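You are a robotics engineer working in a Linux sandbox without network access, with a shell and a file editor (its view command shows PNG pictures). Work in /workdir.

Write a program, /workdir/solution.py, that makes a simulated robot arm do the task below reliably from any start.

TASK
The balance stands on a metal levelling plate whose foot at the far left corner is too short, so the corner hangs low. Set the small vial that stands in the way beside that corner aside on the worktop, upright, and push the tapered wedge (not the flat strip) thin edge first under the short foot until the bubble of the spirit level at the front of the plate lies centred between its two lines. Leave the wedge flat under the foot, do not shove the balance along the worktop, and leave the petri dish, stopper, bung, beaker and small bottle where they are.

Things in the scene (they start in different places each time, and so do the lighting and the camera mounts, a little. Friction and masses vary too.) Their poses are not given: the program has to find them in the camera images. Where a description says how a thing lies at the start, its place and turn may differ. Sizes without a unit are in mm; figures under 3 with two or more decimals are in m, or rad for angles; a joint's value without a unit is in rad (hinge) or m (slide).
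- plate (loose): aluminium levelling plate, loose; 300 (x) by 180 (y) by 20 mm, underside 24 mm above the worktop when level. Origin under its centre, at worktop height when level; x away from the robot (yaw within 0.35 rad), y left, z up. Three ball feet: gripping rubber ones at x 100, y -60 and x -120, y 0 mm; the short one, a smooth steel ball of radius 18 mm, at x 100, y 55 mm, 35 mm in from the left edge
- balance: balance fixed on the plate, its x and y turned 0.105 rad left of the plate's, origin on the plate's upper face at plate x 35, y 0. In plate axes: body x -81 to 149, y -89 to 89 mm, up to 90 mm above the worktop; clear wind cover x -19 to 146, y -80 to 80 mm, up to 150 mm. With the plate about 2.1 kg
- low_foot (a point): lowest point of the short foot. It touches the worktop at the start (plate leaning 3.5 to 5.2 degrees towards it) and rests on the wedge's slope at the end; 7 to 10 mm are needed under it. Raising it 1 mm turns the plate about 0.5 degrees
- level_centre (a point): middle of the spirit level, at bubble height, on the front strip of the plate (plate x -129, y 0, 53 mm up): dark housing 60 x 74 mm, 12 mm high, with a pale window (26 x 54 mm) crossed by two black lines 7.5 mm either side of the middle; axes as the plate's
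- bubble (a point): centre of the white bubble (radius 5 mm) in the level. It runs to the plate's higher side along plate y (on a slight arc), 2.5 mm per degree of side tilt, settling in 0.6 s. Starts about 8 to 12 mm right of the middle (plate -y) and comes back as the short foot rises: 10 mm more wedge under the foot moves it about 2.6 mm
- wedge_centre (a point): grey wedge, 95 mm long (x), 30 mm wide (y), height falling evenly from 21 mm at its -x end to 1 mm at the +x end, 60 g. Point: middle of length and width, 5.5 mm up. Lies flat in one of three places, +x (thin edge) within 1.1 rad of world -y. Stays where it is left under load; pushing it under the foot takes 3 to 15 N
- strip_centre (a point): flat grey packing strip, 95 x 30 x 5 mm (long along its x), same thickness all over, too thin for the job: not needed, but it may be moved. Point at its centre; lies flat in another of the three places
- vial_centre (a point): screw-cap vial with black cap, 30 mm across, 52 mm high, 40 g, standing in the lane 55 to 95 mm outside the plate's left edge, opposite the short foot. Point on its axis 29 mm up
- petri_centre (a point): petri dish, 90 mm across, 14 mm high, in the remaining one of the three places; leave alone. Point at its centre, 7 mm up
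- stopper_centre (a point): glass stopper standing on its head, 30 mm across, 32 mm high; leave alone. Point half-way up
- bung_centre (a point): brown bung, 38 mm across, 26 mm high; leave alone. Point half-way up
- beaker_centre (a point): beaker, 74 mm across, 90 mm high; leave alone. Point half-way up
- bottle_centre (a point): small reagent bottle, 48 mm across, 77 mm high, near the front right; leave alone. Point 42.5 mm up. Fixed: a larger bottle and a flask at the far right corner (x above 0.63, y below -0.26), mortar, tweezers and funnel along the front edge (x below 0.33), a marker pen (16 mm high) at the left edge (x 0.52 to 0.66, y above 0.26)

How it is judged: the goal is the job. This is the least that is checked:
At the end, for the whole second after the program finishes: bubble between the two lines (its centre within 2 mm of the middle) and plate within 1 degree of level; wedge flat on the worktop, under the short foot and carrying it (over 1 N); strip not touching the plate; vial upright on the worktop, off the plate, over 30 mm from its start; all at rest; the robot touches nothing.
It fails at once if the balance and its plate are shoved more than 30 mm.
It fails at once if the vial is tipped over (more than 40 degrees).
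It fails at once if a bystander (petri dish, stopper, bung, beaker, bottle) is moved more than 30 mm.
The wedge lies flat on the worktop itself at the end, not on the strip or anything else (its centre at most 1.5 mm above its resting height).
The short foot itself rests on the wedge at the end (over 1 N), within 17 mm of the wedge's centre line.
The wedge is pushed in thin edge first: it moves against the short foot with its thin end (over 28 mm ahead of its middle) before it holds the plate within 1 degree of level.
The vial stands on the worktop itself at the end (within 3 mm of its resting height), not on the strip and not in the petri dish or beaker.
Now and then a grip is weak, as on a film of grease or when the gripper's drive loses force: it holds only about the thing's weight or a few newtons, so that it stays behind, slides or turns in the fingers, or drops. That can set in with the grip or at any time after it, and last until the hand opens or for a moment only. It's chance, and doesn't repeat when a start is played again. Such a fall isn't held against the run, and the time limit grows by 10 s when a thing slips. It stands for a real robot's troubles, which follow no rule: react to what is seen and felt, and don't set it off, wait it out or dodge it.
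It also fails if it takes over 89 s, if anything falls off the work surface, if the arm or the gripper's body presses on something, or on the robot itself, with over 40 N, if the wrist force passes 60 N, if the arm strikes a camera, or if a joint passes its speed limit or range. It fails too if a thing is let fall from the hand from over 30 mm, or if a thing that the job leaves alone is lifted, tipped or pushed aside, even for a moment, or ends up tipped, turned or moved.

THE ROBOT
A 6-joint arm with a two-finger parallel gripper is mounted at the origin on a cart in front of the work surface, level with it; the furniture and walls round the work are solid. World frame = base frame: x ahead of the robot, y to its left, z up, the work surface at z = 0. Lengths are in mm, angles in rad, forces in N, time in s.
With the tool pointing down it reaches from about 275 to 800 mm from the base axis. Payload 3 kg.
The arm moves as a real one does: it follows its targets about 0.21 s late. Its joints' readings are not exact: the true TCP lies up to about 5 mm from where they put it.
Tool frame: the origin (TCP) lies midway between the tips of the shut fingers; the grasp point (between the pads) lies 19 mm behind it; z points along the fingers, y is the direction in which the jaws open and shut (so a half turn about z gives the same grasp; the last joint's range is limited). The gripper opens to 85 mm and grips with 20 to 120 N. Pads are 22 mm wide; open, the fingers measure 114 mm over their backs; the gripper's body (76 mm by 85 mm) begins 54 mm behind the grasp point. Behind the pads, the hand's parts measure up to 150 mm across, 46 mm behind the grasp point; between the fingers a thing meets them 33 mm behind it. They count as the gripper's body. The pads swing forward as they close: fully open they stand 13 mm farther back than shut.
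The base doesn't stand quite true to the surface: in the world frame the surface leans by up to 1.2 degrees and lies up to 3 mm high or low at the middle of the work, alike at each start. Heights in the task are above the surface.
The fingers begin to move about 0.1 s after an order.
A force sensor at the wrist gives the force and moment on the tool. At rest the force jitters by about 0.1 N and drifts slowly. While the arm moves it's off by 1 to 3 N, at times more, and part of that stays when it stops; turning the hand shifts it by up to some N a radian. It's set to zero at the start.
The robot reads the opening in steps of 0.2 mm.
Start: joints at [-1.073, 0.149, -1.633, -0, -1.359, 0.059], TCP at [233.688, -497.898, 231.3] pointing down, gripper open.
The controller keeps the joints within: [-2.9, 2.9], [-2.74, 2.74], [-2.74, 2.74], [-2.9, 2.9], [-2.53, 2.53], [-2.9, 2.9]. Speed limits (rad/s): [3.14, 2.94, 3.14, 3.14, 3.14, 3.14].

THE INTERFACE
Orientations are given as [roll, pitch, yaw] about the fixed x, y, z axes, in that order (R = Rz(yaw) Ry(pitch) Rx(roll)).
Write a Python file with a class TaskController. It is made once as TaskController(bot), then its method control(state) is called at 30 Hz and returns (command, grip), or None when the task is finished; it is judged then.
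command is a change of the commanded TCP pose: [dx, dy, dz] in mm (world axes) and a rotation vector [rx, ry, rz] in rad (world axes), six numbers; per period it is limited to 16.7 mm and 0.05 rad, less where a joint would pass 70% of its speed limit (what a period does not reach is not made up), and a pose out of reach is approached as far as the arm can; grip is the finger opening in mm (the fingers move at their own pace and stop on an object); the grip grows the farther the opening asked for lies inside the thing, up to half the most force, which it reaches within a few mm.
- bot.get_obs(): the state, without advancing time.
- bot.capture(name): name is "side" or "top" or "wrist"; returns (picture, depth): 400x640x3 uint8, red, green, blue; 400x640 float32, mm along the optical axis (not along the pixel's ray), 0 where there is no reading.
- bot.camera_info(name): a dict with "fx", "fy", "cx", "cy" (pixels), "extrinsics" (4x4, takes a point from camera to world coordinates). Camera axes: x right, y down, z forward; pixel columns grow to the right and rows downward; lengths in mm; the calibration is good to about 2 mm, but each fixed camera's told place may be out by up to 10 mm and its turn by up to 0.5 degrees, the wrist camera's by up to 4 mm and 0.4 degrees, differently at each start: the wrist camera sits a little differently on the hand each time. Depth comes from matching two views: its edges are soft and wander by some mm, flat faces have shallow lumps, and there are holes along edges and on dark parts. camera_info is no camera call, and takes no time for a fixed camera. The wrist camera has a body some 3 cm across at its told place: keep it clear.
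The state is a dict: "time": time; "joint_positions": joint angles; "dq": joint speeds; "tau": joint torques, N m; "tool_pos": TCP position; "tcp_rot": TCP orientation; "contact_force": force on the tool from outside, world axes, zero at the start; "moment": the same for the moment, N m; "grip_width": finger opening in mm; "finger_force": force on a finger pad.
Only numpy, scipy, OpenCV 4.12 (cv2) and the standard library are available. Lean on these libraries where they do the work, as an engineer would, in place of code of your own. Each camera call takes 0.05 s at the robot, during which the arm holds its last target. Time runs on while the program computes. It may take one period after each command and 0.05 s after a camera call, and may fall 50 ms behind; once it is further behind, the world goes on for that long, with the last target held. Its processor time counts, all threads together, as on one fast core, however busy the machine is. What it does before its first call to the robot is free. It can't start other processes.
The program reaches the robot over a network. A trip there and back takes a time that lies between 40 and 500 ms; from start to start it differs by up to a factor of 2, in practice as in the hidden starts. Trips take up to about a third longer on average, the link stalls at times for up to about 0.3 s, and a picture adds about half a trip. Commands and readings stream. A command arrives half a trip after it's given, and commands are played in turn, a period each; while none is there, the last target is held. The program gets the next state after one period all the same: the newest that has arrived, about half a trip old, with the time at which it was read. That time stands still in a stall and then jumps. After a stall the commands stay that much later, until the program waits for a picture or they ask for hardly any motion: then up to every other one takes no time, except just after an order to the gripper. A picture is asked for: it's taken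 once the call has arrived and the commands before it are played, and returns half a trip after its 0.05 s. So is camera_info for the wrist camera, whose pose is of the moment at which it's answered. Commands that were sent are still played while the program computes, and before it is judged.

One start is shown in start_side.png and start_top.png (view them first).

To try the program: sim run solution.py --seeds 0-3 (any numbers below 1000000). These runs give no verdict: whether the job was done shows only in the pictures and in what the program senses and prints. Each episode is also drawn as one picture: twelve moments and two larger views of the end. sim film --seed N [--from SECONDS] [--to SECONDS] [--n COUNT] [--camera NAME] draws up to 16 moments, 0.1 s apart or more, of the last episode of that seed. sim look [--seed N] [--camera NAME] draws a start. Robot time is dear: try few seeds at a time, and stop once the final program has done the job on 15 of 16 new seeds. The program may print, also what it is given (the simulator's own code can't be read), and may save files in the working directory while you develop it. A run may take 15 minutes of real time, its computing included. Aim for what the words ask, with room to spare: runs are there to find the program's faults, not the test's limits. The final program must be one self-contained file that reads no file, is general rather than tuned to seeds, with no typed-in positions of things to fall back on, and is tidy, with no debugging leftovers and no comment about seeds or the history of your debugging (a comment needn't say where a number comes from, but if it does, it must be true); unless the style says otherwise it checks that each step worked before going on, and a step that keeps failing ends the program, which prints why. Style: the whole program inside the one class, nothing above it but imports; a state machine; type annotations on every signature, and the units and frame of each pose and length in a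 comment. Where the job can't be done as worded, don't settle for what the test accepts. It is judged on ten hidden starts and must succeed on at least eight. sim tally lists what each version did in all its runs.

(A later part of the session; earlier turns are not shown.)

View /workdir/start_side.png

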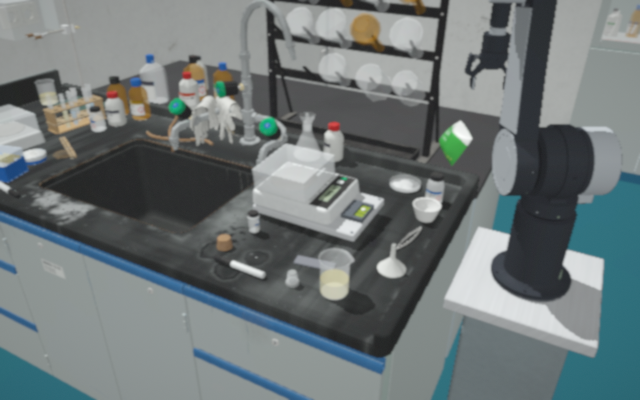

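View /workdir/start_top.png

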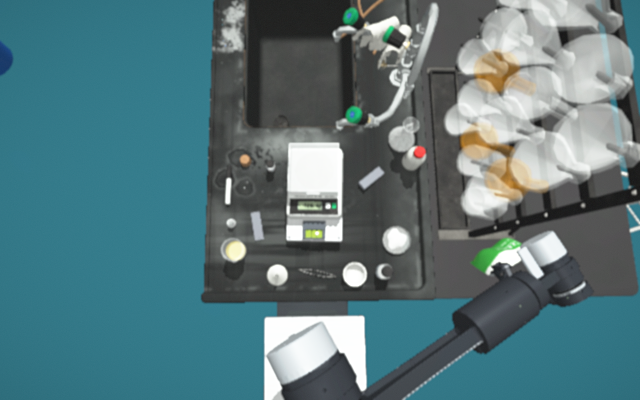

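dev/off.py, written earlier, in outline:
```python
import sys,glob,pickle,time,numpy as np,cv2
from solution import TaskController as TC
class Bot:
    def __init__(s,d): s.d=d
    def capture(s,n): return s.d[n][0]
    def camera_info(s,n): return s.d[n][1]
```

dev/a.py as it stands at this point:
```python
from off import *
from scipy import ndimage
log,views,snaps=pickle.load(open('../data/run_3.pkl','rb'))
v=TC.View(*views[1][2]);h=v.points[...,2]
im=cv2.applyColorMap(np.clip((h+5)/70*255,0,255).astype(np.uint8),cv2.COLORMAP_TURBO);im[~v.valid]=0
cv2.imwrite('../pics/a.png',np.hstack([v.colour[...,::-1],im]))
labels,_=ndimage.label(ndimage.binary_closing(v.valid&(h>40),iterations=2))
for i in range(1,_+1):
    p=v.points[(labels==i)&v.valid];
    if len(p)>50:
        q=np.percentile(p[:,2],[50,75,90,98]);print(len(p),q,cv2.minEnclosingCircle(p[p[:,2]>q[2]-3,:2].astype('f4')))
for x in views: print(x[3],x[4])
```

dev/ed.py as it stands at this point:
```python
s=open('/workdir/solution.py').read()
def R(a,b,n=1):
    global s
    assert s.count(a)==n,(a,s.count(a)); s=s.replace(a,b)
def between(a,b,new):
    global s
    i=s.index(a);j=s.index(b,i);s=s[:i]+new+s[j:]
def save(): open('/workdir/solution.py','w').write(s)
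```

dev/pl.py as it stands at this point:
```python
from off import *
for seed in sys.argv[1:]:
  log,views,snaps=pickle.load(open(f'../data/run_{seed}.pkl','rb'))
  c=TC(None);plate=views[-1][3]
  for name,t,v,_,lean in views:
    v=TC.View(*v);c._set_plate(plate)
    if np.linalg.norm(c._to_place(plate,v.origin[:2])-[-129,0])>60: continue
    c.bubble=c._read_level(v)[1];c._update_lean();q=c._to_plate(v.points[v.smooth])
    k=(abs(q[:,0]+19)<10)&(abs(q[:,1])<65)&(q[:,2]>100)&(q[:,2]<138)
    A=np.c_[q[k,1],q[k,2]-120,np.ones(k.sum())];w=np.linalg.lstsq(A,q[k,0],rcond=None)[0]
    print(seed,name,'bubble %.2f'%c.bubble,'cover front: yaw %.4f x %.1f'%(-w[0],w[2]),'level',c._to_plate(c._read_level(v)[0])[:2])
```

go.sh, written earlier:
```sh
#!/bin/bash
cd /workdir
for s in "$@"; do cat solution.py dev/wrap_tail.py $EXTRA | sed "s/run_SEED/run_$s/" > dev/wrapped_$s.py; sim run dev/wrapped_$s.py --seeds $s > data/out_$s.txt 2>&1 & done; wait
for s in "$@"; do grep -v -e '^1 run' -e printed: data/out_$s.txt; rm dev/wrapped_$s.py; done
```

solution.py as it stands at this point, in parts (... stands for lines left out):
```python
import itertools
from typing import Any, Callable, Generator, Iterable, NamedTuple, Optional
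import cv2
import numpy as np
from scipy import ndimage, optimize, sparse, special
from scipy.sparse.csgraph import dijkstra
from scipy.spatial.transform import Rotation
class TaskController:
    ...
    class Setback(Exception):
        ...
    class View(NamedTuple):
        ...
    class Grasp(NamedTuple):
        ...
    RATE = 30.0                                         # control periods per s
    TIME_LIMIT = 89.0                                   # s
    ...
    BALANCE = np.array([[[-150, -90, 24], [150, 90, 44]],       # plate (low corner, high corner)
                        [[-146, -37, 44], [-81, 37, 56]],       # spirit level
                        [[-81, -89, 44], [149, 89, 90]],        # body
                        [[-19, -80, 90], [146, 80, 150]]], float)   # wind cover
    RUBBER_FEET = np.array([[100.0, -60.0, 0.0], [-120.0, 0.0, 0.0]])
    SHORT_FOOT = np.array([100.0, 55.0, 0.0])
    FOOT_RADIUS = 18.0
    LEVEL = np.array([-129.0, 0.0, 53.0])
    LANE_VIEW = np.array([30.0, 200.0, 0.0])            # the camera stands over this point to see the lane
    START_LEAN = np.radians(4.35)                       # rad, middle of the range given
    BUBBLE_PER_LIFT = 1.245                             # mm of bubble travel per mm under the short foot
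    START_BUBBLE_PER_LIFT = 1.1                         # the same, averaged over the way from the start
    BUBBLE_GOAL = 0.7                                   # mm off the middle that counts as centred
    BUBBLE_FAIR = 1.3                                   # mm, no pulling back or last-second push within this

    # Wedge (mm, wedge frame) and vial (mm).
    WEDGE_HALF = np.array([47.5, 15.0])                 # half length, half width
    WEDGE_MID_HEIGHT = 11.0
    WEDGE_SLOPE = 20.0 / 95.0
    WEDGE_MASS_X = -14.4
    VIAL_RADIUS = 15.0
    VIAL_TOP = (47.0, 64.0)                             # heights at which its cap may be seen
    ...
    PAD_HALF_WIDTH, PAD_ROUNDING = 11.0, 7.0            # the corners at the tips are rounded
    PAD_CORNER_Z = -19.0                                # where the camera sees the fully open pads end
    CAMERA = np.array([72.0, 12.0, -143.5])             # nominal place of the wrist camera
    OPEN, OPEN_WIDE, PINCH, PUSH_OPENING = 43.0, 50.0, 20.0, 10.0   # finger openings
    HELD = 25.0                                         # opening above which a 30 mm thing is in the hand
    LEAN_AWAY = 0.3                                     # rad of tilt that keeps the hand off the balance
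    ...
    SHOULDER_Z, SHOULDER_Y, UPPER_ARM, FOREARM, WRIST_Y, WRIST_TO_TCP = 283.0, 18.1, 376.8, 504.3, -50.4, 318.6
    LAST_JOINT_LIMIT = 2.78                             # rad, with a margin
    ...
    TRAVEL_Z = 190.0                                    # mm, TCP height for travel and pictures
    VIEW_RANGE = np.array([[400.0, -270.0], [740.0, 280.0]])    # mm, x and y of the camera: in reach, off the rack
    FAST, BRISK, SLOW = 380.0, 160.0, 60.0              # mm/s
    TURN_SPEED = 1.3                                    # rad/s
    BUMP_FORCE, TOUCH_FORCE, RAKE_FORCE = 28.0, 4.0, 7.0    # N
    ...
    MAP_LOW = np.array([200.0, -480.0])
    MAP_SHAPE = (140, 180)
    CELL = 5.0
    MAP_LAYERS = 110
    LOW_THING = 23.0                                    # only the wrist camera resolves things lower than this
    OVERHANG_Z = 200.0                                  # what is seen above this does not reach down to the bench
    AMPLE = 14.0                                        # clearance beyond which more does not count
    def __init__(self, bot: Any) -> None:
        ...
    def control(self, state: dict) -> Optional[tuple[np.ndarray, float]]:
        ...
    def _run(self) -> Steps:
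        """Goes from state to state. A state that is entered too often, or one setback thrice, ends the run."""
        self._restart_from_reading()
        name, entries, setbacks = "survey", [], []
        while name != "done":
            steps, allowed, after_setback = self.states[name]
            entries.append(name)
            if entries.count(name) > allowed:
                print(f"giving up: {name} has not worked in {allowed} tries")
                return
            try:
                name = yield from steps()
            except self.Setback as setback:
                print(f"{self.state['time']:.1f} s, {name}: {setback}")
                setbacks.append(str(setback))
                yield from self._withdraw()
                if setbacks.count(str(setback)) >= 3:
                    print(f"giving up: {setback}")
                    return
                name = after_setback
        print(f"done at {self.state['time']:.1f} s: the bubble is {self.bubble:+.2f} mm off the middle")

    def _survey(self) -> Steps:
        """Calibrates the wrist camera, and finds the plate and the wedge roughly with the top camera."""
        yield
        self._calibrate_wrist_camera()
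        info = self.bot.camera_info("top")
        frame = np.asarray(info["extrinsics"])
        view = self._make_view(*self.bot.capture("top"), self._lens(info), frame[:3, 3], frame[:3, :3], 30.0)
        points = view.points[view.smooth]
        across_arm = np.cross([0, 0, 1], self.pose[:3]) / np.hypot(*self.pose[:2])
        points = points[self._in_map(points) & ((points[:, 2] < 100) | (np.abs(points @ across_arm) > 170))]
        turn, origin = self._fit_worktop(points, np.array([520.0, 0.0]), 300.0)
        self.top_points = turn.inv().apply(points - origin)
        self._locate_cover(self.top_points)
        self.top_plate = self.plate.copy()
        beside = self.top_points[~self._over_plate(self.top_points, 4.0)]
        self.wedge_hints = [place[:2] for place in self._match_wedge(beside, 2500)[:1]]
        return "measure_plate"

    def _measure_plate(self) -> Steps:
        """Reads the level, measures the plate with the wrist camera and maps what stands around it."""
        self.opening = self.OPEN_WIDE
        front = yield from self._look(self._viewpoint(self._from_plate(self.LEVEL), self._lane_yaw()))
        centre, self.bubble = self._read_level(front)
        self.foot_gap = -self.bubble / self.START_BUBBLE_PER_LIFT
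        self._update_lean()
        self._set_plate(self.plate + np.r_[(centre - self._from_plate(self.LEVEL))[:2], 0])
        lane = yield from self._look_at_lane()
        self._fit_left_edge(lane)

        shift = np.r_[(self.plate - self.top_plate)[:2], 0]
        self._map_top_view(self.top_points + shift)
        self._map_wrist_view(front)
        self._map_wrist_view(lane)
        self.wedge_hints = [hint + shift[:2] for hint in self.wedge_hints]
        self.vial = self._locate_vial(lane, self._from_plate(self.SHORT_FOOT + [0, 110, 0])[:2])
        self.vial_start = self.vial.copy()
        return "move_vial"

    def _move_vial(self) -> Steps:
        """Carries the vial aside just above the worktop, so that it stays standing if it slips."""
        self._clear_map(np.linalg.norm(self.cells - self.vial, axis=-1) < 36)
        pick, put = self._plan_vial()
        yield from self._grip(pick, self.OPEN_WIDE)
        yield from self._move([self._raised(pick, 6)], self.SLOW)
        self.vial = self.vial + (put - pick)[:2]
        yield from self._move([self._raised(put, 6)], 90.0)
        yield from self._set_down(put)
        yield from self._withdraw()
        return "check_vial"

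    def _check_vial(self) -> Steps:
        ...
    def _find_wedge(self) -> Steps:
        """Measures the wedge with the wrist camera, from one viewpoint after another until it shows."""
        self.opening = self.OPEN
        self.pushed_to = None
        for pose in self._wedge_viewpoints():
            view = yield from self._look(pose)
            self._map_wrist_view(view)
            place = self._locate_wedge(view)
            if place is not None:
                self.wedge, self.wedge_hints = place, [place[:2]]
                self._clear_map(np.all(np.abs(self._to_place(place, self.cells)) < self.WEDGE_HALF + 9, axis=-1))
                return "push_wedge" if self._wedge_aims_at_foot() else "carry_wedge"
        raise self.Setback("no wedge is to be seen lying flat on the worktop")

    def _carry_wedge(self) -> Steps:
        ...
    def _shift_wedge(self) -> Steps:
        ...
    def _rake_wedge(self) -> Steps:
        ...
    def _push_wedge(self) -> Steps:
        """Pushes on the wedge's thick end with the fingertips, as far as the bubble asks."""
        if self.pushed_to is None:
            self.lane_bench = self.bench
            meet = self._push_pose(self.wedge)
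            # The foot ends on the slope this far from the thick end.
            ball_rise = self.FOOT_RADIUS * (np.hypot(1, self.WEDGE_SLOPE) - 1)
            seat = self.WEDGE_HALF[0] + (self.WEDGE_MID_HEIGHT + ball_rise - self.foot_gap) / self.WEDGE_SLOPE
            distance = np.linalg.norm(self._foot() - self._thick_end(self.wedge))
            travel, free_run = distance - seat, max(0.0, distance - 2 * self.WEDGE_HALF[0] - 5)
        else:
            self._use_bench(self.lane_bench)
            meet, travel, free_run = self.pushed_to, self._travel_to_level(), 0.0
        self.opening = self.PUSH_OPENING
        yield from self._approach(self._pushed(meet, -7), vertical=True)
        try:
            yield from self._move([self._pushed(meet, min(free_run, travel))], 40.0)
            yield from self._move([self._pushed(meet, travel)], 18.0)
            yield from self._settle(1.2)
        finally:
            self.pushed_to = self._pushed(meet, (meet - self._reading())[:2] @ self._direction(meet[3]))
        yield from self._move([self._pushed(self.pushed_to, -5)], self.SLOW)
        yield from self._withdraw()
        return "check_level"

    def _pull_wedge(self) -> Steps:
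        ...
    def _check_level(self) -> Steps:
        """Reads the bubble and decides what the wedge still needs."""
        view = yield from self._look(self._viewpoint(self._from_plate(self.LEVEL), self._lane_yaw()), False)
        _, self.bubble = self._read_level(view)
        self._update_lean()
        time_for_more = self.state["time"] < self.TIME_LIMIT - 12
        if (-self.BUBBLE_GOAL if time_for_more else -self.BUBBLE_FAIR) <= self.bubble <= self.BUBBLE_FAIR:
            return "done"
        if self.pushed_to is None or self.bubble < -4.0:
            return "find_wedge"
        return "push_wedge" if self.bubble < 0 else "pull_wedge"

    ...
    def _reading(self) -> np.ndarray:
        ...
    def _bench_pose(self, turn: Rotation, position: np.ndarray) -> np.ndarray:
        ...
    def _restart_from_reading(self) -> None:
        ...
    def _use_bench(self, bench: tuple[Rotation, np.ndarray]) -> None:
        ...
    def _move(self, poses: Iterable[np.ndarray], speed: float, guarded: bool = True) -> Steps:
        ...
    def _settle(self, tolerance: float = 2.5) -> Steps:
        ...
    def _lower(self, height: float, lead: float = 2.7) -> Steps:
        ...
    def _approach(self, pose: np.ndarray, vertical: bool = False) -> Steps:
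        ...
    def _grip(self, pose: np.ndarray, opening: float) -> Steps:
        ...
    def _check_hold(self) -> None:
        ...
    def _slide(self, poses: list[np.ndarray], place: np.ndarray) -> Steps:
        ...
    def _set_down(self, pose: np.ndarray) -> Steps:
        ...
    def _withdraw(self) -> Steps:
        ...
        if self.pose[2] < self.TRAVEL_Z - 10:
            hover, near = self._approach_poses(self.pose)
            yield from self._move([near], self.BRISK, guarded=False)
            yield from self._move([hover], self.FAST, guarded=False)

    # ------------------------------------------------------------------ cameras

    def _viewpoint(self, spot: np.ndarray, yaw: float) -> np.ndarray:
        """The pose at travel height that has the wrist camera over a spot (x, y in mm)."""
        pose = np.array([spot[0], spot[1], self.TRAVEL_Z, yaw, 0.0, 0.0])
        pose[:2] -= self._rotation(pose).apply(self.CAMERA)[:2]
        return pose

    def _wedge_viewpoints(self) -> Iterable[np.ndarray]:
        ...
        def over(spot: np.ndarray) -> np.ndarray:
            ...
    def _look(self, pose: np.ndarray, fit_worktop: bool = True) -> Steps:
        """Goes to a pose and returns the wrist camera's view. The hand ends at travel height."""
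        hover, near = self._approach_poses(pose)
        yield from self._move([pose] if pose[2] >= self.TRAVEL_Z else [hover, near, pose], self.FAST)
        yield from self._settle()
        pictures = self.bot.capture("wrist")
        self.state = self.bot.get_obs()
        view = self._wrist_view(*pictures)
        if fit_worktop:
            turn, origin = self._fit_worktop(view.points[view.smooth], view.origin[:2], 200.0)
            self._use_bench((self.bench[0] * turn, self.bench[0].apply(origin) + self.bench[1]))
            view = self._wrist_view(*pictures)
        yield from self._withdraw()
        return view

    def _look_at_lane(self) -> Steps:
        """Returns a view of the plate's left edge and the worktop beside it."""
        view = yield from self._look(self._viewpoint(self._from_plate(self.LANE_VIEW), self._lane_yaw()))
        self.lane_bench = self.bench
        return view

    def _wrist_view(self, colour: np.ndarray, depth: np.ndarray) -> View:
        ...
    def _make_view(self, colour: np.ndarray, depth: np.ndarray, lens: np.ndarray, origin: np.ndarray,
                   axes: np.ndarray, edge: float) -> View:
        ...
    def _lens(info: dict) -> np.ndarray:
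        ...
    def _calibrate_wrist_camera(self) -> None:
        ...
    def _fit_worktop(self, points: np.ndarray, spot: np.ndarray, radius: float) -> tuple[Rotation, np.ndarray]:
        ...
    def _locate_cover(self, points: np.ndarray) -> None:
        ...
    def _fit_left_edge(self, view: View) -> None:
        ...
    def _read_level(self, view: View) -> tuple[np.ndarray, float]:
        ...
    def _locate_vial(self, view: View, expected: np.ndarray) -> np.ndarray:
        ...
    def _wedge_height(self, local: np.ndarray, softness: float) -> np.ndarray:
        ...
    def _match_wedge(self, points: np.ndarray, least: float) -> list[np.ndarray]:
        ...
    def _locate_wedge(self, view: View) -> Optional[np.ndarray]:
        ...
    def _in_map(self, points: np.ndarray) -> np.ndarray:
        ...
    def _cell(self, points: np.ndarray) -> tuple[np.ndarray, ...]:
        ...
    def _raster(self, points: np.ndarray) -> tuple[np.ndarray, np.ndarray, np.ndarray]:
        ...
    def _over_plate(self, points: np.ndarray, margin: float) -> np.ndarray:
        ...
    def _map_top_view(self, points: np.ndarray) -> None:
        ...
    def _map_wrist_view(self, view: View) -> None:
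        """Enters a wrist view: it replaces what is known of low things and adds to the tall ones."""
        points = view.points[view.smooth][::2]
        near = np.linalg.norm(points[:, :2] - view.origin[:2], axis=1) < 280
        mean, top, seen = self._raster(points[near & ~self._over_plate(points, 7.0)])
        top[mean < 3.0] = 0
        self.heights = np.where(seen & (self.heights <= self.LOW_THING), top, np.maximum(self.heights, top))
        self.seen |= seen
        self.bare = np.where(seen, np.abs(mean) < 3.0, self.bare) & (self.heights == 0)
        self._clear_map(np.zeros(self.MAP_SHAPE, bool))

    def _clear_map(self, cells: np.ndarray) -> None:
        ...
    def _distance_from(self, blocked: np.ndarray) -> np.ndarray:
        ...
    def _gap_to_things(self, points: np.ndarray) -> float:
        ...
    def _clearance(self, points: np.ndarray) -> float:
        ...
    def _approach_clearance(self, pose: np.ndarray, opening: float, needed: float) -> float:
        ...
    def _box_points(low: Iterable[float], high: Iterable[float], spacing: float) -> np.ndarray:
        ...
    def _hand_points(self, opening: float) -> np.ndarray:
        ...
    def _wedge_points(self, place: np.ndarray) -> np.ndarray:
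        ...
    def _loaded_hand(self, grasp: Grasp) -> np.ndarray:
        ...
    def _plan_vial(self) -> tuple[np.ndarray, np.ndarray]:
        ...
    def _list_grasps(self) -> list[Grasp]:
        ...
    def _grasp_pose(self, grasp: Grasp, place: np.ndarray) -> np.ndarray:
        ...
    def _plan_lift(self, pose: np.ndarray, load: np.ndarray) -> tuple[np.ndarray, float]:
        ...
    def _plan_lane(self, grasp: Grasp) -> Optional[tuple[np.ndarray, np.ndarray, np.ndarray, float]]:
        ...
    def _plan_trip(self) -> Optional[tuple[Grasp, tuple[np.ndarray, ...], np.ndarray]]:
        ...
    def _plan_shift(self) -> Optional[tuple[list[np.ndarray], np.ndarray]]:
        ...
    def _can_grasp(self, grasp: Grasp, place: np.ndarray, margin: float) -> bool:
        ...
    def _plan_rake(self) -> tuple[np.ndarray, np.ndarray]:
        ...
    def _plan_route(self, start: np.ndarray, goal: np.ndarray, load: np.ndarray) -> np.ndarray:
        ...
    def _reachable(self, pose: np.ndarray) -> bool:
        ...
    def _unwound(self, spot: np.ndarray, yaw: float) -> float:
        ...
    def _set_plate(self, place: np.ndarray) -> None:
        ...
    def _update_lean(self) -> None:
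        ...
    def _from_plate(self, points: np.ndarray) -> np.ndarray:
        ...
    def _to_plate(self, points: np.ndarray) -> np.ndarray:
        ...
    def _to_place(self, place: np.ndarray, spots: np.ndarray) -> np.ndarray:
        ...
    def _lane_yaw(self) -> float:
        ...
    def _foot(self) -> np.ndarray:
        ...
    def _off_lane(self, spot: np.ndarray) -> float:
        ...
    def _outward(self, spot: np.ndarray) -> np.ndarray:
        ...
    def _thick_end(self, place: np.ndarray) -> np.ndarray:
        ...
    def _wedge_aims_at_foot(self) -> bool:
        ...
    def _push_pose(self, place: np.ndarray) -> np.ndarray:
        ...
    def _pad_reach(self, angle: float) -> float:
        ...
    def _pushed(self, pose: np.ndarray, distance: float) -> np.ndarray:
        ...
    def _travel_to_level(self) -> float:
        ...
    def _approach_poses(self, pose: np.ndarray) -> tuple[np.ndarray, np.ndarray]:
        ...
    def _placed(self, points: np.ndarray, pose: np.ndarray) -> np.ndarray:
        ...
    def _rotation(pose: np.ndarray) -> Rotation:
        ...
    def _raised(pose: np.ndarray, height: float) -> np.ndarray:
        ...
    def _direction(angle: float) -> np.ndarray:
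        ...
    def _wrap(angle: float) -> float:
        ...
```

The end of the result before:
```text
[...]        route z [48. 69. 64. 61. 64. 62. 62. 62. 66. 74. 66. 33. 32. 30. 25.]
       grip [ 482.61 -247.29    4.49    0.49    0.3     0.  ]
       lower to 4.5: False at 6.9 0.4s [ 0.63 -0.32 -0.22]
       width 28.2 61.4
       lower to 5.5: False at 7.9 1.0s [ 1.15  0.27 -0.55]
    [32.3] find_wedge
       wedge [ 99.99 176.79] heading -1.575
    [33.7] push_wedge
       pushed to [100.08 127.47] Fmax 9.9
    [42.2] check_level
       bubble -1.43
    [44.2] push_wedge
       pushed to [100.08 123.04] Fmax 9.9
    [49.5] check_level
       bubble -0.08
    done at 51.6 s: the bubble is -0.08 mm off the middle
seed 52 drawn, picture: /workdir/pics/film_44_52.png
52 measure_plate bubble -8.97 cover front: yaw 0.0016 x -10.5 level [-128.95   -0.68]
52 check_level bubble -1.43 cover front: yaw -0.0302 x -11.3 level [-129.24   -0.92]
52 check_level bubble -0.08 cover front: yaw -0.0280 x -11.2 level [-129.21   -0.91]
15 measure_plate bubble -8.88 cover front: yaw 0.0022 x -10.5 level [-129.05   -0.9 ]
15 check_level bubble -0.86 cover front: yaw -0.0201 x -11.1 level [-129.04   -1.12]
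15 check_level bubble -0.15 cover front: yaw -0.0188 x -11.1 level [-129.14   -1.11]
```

```bash
cd /workdir/dev; cat > a.py <<'E'
from off import *
log,views,snaps=pickle.load(open('../data/run_19.pkl','rb'))
c=TC(None);rows=[]
for name,t,v,plate,lean in views[4:7]:
    v=TC.View(*v);c.lean=lean;c._set_plate(plate);h=v.points[...,2];print(t,c._to_plate(v.origin))
    im=cv2.applyColorMap(np.clip((h+3)/30*255,0,255).astype(np.uint8),cv2.COLORMAP_TURBO);im[~v.smooth]=0
    rows.append(np.hstack([v.colour[...,::-1],im]))
cv2.imwrite('../pics/a.png',np.vstack(rows))
E
python3 a.py
```

View /workdir/pics/a.png

```text
20.1417 [  54.92 -159.6   327.28]
24.3167 [ -58.56 -258.49  176.86]
28.4333 [ 37.81 134.38 344.9 ]
```

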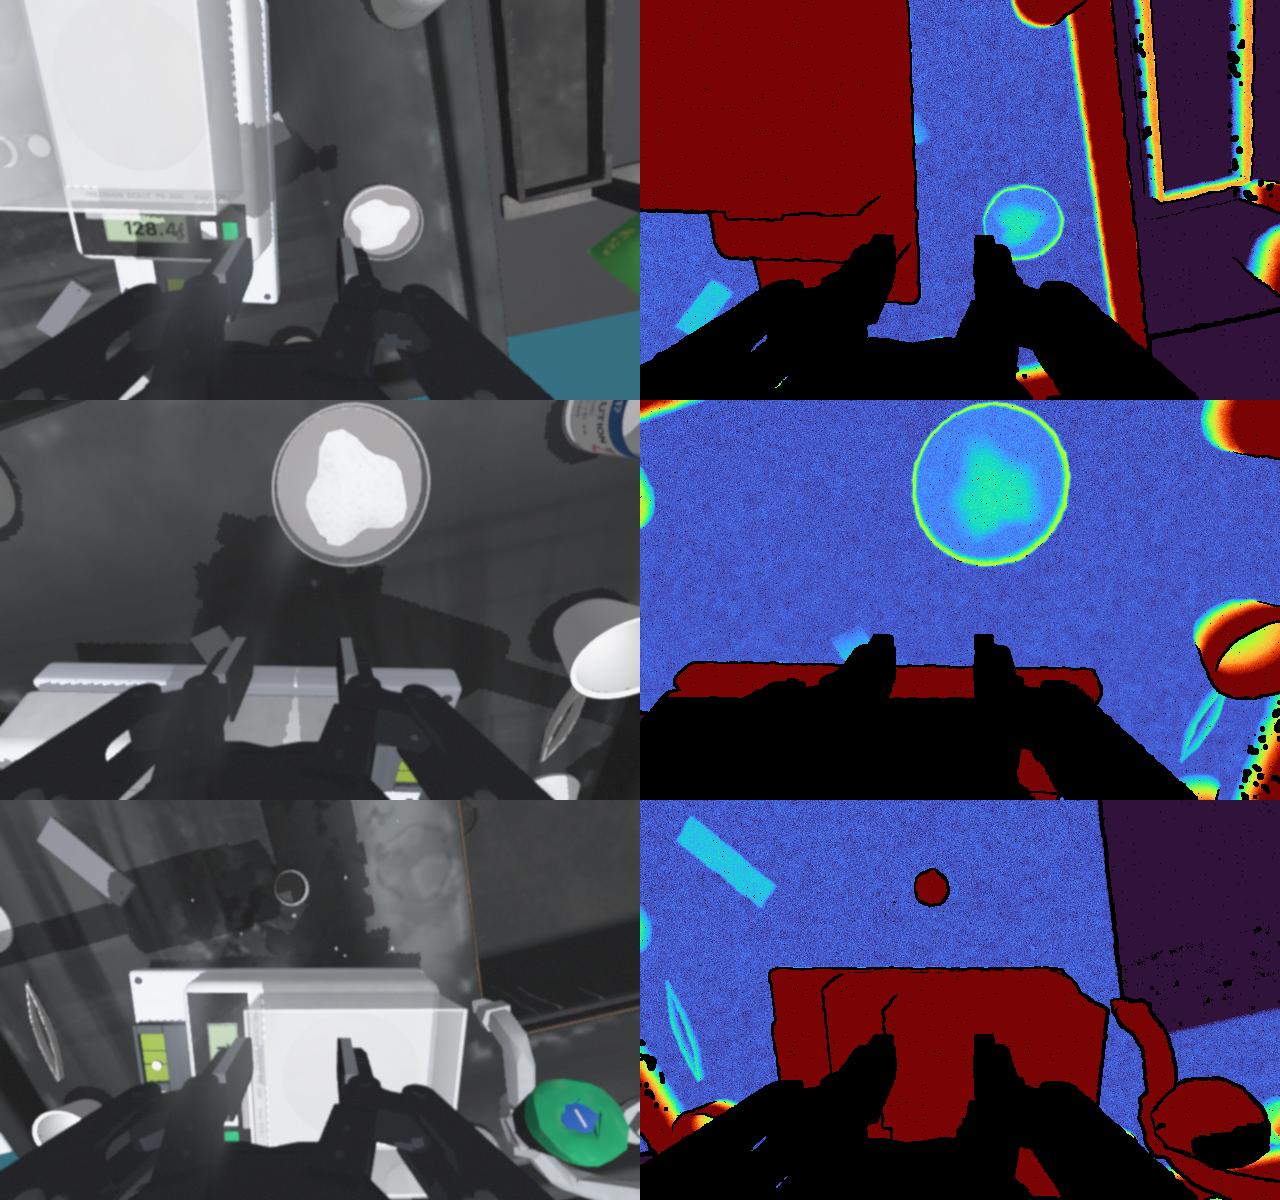

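```bash
cd /workdir/dev; python3 - <<'E'
from ed import *
between("    def _viewpoint(","        pictures = self.bot",'''    def _look(self, spot: np.ndarray, yaw: float, fit_worktop: bool = True) -> Steps:
        """Puts the wrist camera over a spot (x, y in mm) with the hand at a yaw, and returns its view."""
        pose = np.array([spot[0], spot[1], self.TRAVEL_Z, yaw, 0.0, 0.0])
        pose[:2] -= self._rotation(pose).apply(self.CAMERA)[:2]
        yield from self._move([pose], self.FAST)
        yield from self._settle()
''')
R("        yield from self._withdraw()\n        return view\n","        return view\n")
R("self._look(self._viewpoint(self._from_plate(self.LEVEL), self._lane_yaw()))","self._look(self._from_plate(self.LEVEL), self._lane_yaw())")
R("self._look(self._viewpoint(self._from_plate(self.LEVEL), self._lane_yaw()), False)","self._look(self._from_plate(self.LEVEL), self._lane_yaw(), fit_worktop=False)")
R("self._look(self._viewpoint(self._from_plate(self.LANE_VIEW), self._lane_yaw()))","self._look(self._from_plate(self.LANE_VIEW), self._lane_yaw())")
R('"""Measures the wedge with the wrist camera, from one viewpoint after another until it shows."""','"""Measures the wedge from above: where it is thought to be, else beside and in front of the plate."""')
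R("""        for pose in self._wedge_viewpoints():
            view = yield from self._look(pose)
""","""        around = [self._from_plate(np.array([x, y, 0.0]))[:2] for x, y in ((20, -150), (20, 150), (-130, 0))]
        for spot in self.wedge_hints[:2] + around:
            yaw = self._lane_yaw() if self._to_place(self.plate, spot)[1] > 0 else self.plate[2]
            view = yield from self._look(np.clip(spot + 20 * self._direction(yaw), *self.VIEW_RANGE), yaw)
""")
R("""        self._clear_map(np.zeros(self.MAP_SHAPE, bool))
""","")
R("travel, free_run = distance - seat, max(0.0, distance - 2 * self.WEDGE_HALF[0] - 5)","travel = distance - seat + self.PLATE_GIVE\n            free_run = max(0.0, distance - 2 * self.WEDGE_HALF[0] - 5)")
R("    BUBBLE_GOAL =","    PLATE_GIVE = 2.0                                    # mm that the foot yields before it climbs the thin edge\n    BUBBLE_GOAL =")
R("""        beside = self.top_points[~self._over_plate(self.top_points, 4.0)]
""","""        beside = self.top_points[~self._over_plate(self.top_points, 4.0)]
""")
save()
E
./go.sh 26 17 56 39; python3 pl.py 26 17 56 39
```

```text
seed 26: ran (47.74 s, 6.09 s of it while the program computed)
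  peaks (forces smoothed over 0.04 s; joint_speed as a share of its limit): {'wrist_N': 5.68, 'joint_speed': 0.37}
    [0.0] survey
       mount [  74.97   13.17 -142.89] plate [ 544.45 -101.43    0.11] hints [array([717.5, 262.5])]
    [0.0] measure_plate
       plate [ 553.15 -109.89    0.09] [ 8.69 -8.45 -0.02] bubble -9.65 vial [101.31 151.09]
    [6.0] move_vial
       grip [640.12  43.48  17.     1.43   0.3    0.  ]
       lower to 17.0: False at 19.3 0.5s [-0.45 -0.25 -0.01]
       width 28.4 39.1
       lower to 18.0: False at 20.3 0.8s [-0.4  -0.06 -0.57]
    [13.6] check_vial
       vial [187.57 128.84]
    [15.2] find_wedge
    24.9 s, find_wedge: no wedge is to be seen lying flat on the worktop
    [24.9] find_wedge
    35.5 s, find_wedge: no wedge is to be seen lying flat on the worktop
    [35.5] find_wedge
    45.8 s, find_wedge: no wedge is to be seen lying flat on the worktop
    giving up: no wedge is to be seen lying flat on the worktop
seed 26 drawn, picture: /workdir/pics/film_47_26.png
seed 17: ran (64.6 s, 2.08 s of it while the program computed)
  peaks (forces smoothed over 0.04 s; joint_speed as a share of its limit): {'wrist_N': 25.78, 'joint_speed': 0.41}
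    [0.0] survey
       mount [  69.55   13.18 -140.89] plate [ 538.69 -129.91   -0.09] hints [array([ 422.5, -222.5])]
    [0.0] measure_plate
       plate [ 546.67 -134.94   -0.1 ] [ 7.98 -5.03 -0.01] bubble -8.10 vial [ 95.18 165.1 ]
    [5.9] move_vial
       grip [655.87  13.95  17.     1.1    0.3    0.  ]
       lower to 17.0: False at 19.3 0.5s [-0.86 -2.44  0.77]
       width 27.7 59.1
       lower to 18.0: False at 20.6 1.4s [-0.92 -2.23  0.25]
    [14.2] check_vial
       vial [ 13.03 198.9 ]
    [15.7] find_wedge
       wedge [-107.89 -109.69] heading -0.322
    [18.0] carry_wedge
    [18.0] shift_wedge
    [18.0] rake_wedge
       rake (array([ 422.43, -230.25,   14.01,   -1.68,    0.15,    0.  ]), array([ -5.24, -49.73]))
       lower to 9.0: True at 12.8 2.0s [-0.13  0.32  4.99]
    [28.8] find_wedge
       wedge [-108.27 -150.14] heading -0.293
    [31.2] carry_wedge
       route z [24. 55. 61. 61. 61. 36. 28. 26. 33. 33. 33. 33.]
       grip [ 434.33 -277.57    3.     -0.4     0.      0.  ]
       lower to 3.0: False at 5.4 0.5s [-0.74 -0.52  0.13]
       width 27.7 51.3
       lower to 4.0: False at 6.6 1.0s [ 0.63 -0.55  2.36]
       lower to 4.0: False at 6.4 1.5s [ 1.18 -0.34  2.3 ]
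    [47.8] find_wedge
       wedge [101.24 216.34] heading -1.579
    [51.7] push_wedge
       pushed to [100.57 129.05] Fmax 5.4
    [61.1] check_level
       bubble 0.33
    done at 63.1 s: the bubble is +0.33 mm off the middle
seed 17 drawn, picture: /workdir/pics/film_46_17.png
seed 56: ran (74.79 s, 2.83 s of it while the program computed)
  peaks (forces smoothed over 0.04 s; joint_speed as a share of its limit): {'wrist_N': 17.19, 'joint_speed': 0.42}
    [0.0] survey
       mount [  69.8    11.27 -145.03] plate [ 553.86 -115.22    0.1 ] hints [array([ 602.5, -257.5])]
    [0.0] measure_plate
       plate [ 546.08 -108.68    0.09] [-7.78  6.54 -0.01] bubble -8.91 vial [100.3  157.13]
    [5.6] move_vial
       grip [630.35  51.24  17.     1.44   0.3    0.  ]
       lower to 17.0: False at 19.2 0.5s [-2.36  3.86 -0.6 ]
       width 27.4 58.9
       lower to 18.0: False at 20.4 0.7s [-2.31  3.99 -1.19]
    [13.0] check_vial
       vial [187.28 134.74]
    [14.6] find_wedge
       wedge [  29.33 -140.26] heading -2.197
    [16.8] carry_wedge
       route z [43. 26. 33. 60. 61. 59. 60. 57. 28. 17. 17. 17. 17.]
       grip [ 582.39 -255.9     3.     -2.1     0.      0.  ]
       lower to 3.0: False at 5.5 0.4s [-1.32 -0.86 -0.2 ]
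       width 27.7 51.9
    22.9 s, carry_wedge: the thing slipped out of the fingers
    [24.3] find_wedge
       wedge [  31.08 -145.38] heading -2.195
    [27.1] carry_wedge
       route z [47. 28. 25. 41. 62. 60. 61. 60. 41. 18. 18. 18. 18. 18.]
       grip [ 594.75 -243.59    3.68   -2.1     0.15    0.  ]
       lower to 3.7: False at 6.2 0.4s [-1.93 -0.87 -0.24]
       width 28.7 34.6
    32.8 s, carry_wedge: the thing slipped out of the fingers
    [34.1] find_wedge
       wedge [  29.09 -143.64] heading -2.189
    [36.9] carry_wedge
       route z [38. 27. 26. 41. 62. 60. 61. 60. 41. 18. 18. 18. 18. 18.]
       grip [ 592.57 -242.02    3.68   -2.1     0.15    0.  ]
       lower to 3.7: False at 5.9 0.4s [-1.75 -1.17 -0.06]
       width 27.9 60.0
       lower to 4.7: False at 7.2 0.9s [-0.53 -0.44 -0.86]
    [51.1] find_wedge
       wedge [101.11 224.42] heading -1.570
    [54.5] push_wedge
       pushed to [100.35 125.89] Fmax 9.8
    [64.2] check_level
       bubble -0.78
    [66.2] push_wedge
       pushed to [100.34 124.04] Fmax 9.8
    [71.5] check_level
       bubble -0.32
    done at 73.3 s: the bubble is -0.32 mm off the middle
seed 56 drawn, picture: /workdir/pics/film_48_56.png
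seed 39: ran (47.18 s, 1.82 s of it while the program computed)
  peaks (forces smoothed over 0.04 s; joint_speed as a share of its limit): {'wrist_N': 16.64, 'joint_speed': 0.4}
    [0.0] survey
       mount [  70.57   10.74 -143.01] plate [559.54  -4.27  -0.13] hints [array([ 642.5, -207.5])]
    [0.0] measure_plate
       plate [555.03  -3.7   -0.13] [-4.51  0.57  0.  ] bubble -8.98 vial [ 87.46 153.34]
    [5.2] move_vial
       grip [660.71 130.92  17.     1.37   0.3    0.  ]
       lower to 17.0: False at 19.4 0.4s [-1.33 -0.77  0.11]
       width 27.7 58.9
       lower to 18.0: False at 20.5 1.3s [-1.02 -1.19 -0.29]
    [13.0] check_vial
       vial [ 13.97 159.8 ]
    [14.0] find_wedge
       wedge [ 103.01 -188.56] heading -1.739
    [16.2] carry_wedge
       route z [17. 31. 33. 33. 44. 58. 54. 28. 42. 62. 57. 60. 77. 96.]
       grip [ 637.94 -186.03    3.      1.27    0.      0.  ]
       lower to 3.0: False at 5.3 0.4s [-1.53 -0.67  0.07]
       width 28.2 61.9
       lower to 4.0: True at 7.4 0.8s [-1.74 -1.43  3.15]
       lower to 7.7: False at 7.2 0.3s [-0.99  0.29  6.29]
    [35.6] find_wedge
       wedge [ 98.52 122.06] heading -1.574
    [36.6] push_wedge
       pushed to [ 99.19 125.39] Fmax 13.3
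    [43.9] check_level
       bubble -0.15
    done at 45.8 s: the bubble is -0.15 mm off the middle
seed 39 drawn, picture: /workdir/pics/film_49_39.png
26 measure_plate bubble -9.62 cover front: yaw 0.0007 x -10.7 level [-129.1    -1.26]
26 find_wedge bubble -9.77 cover front: yaw -0.0007 x -11.1 level [-129.39   -1.89]
26 find_wedge bubble -9.64 cover front: yaw 0.0005 x -11.0 level [-129.3    -1.88]
17 measure_plate bubble -8.05 cover front: yaw 0.0013 x -10.7 level [-129.     -1.15]
17 check_level bubble 0.35 cover front: yaw -0.0128 x -10.7 level [-128.87   -1.28]
56 measure_plate bubble -8.98 cover front: yaw 0.0012 x -10.3 level [-129.04   -0.5 ]
56 check_level bubble -0.62 cover front: yaw -0.0178 x -10.5 level [-129.25   -0.91]
56 check_level bubble -0.29 cover front: yaw -0.0174 x -10.5 level [-129.22   -0.89]
39 measure_plate bubble -8.96 cover front: yaw 0.0026 x -10.5 level [-129.     -0.09]
39 check_level bubble -0.15 cover front: yaw -0.0172 x -11.1 level [-129.29   -0.7 ]
```

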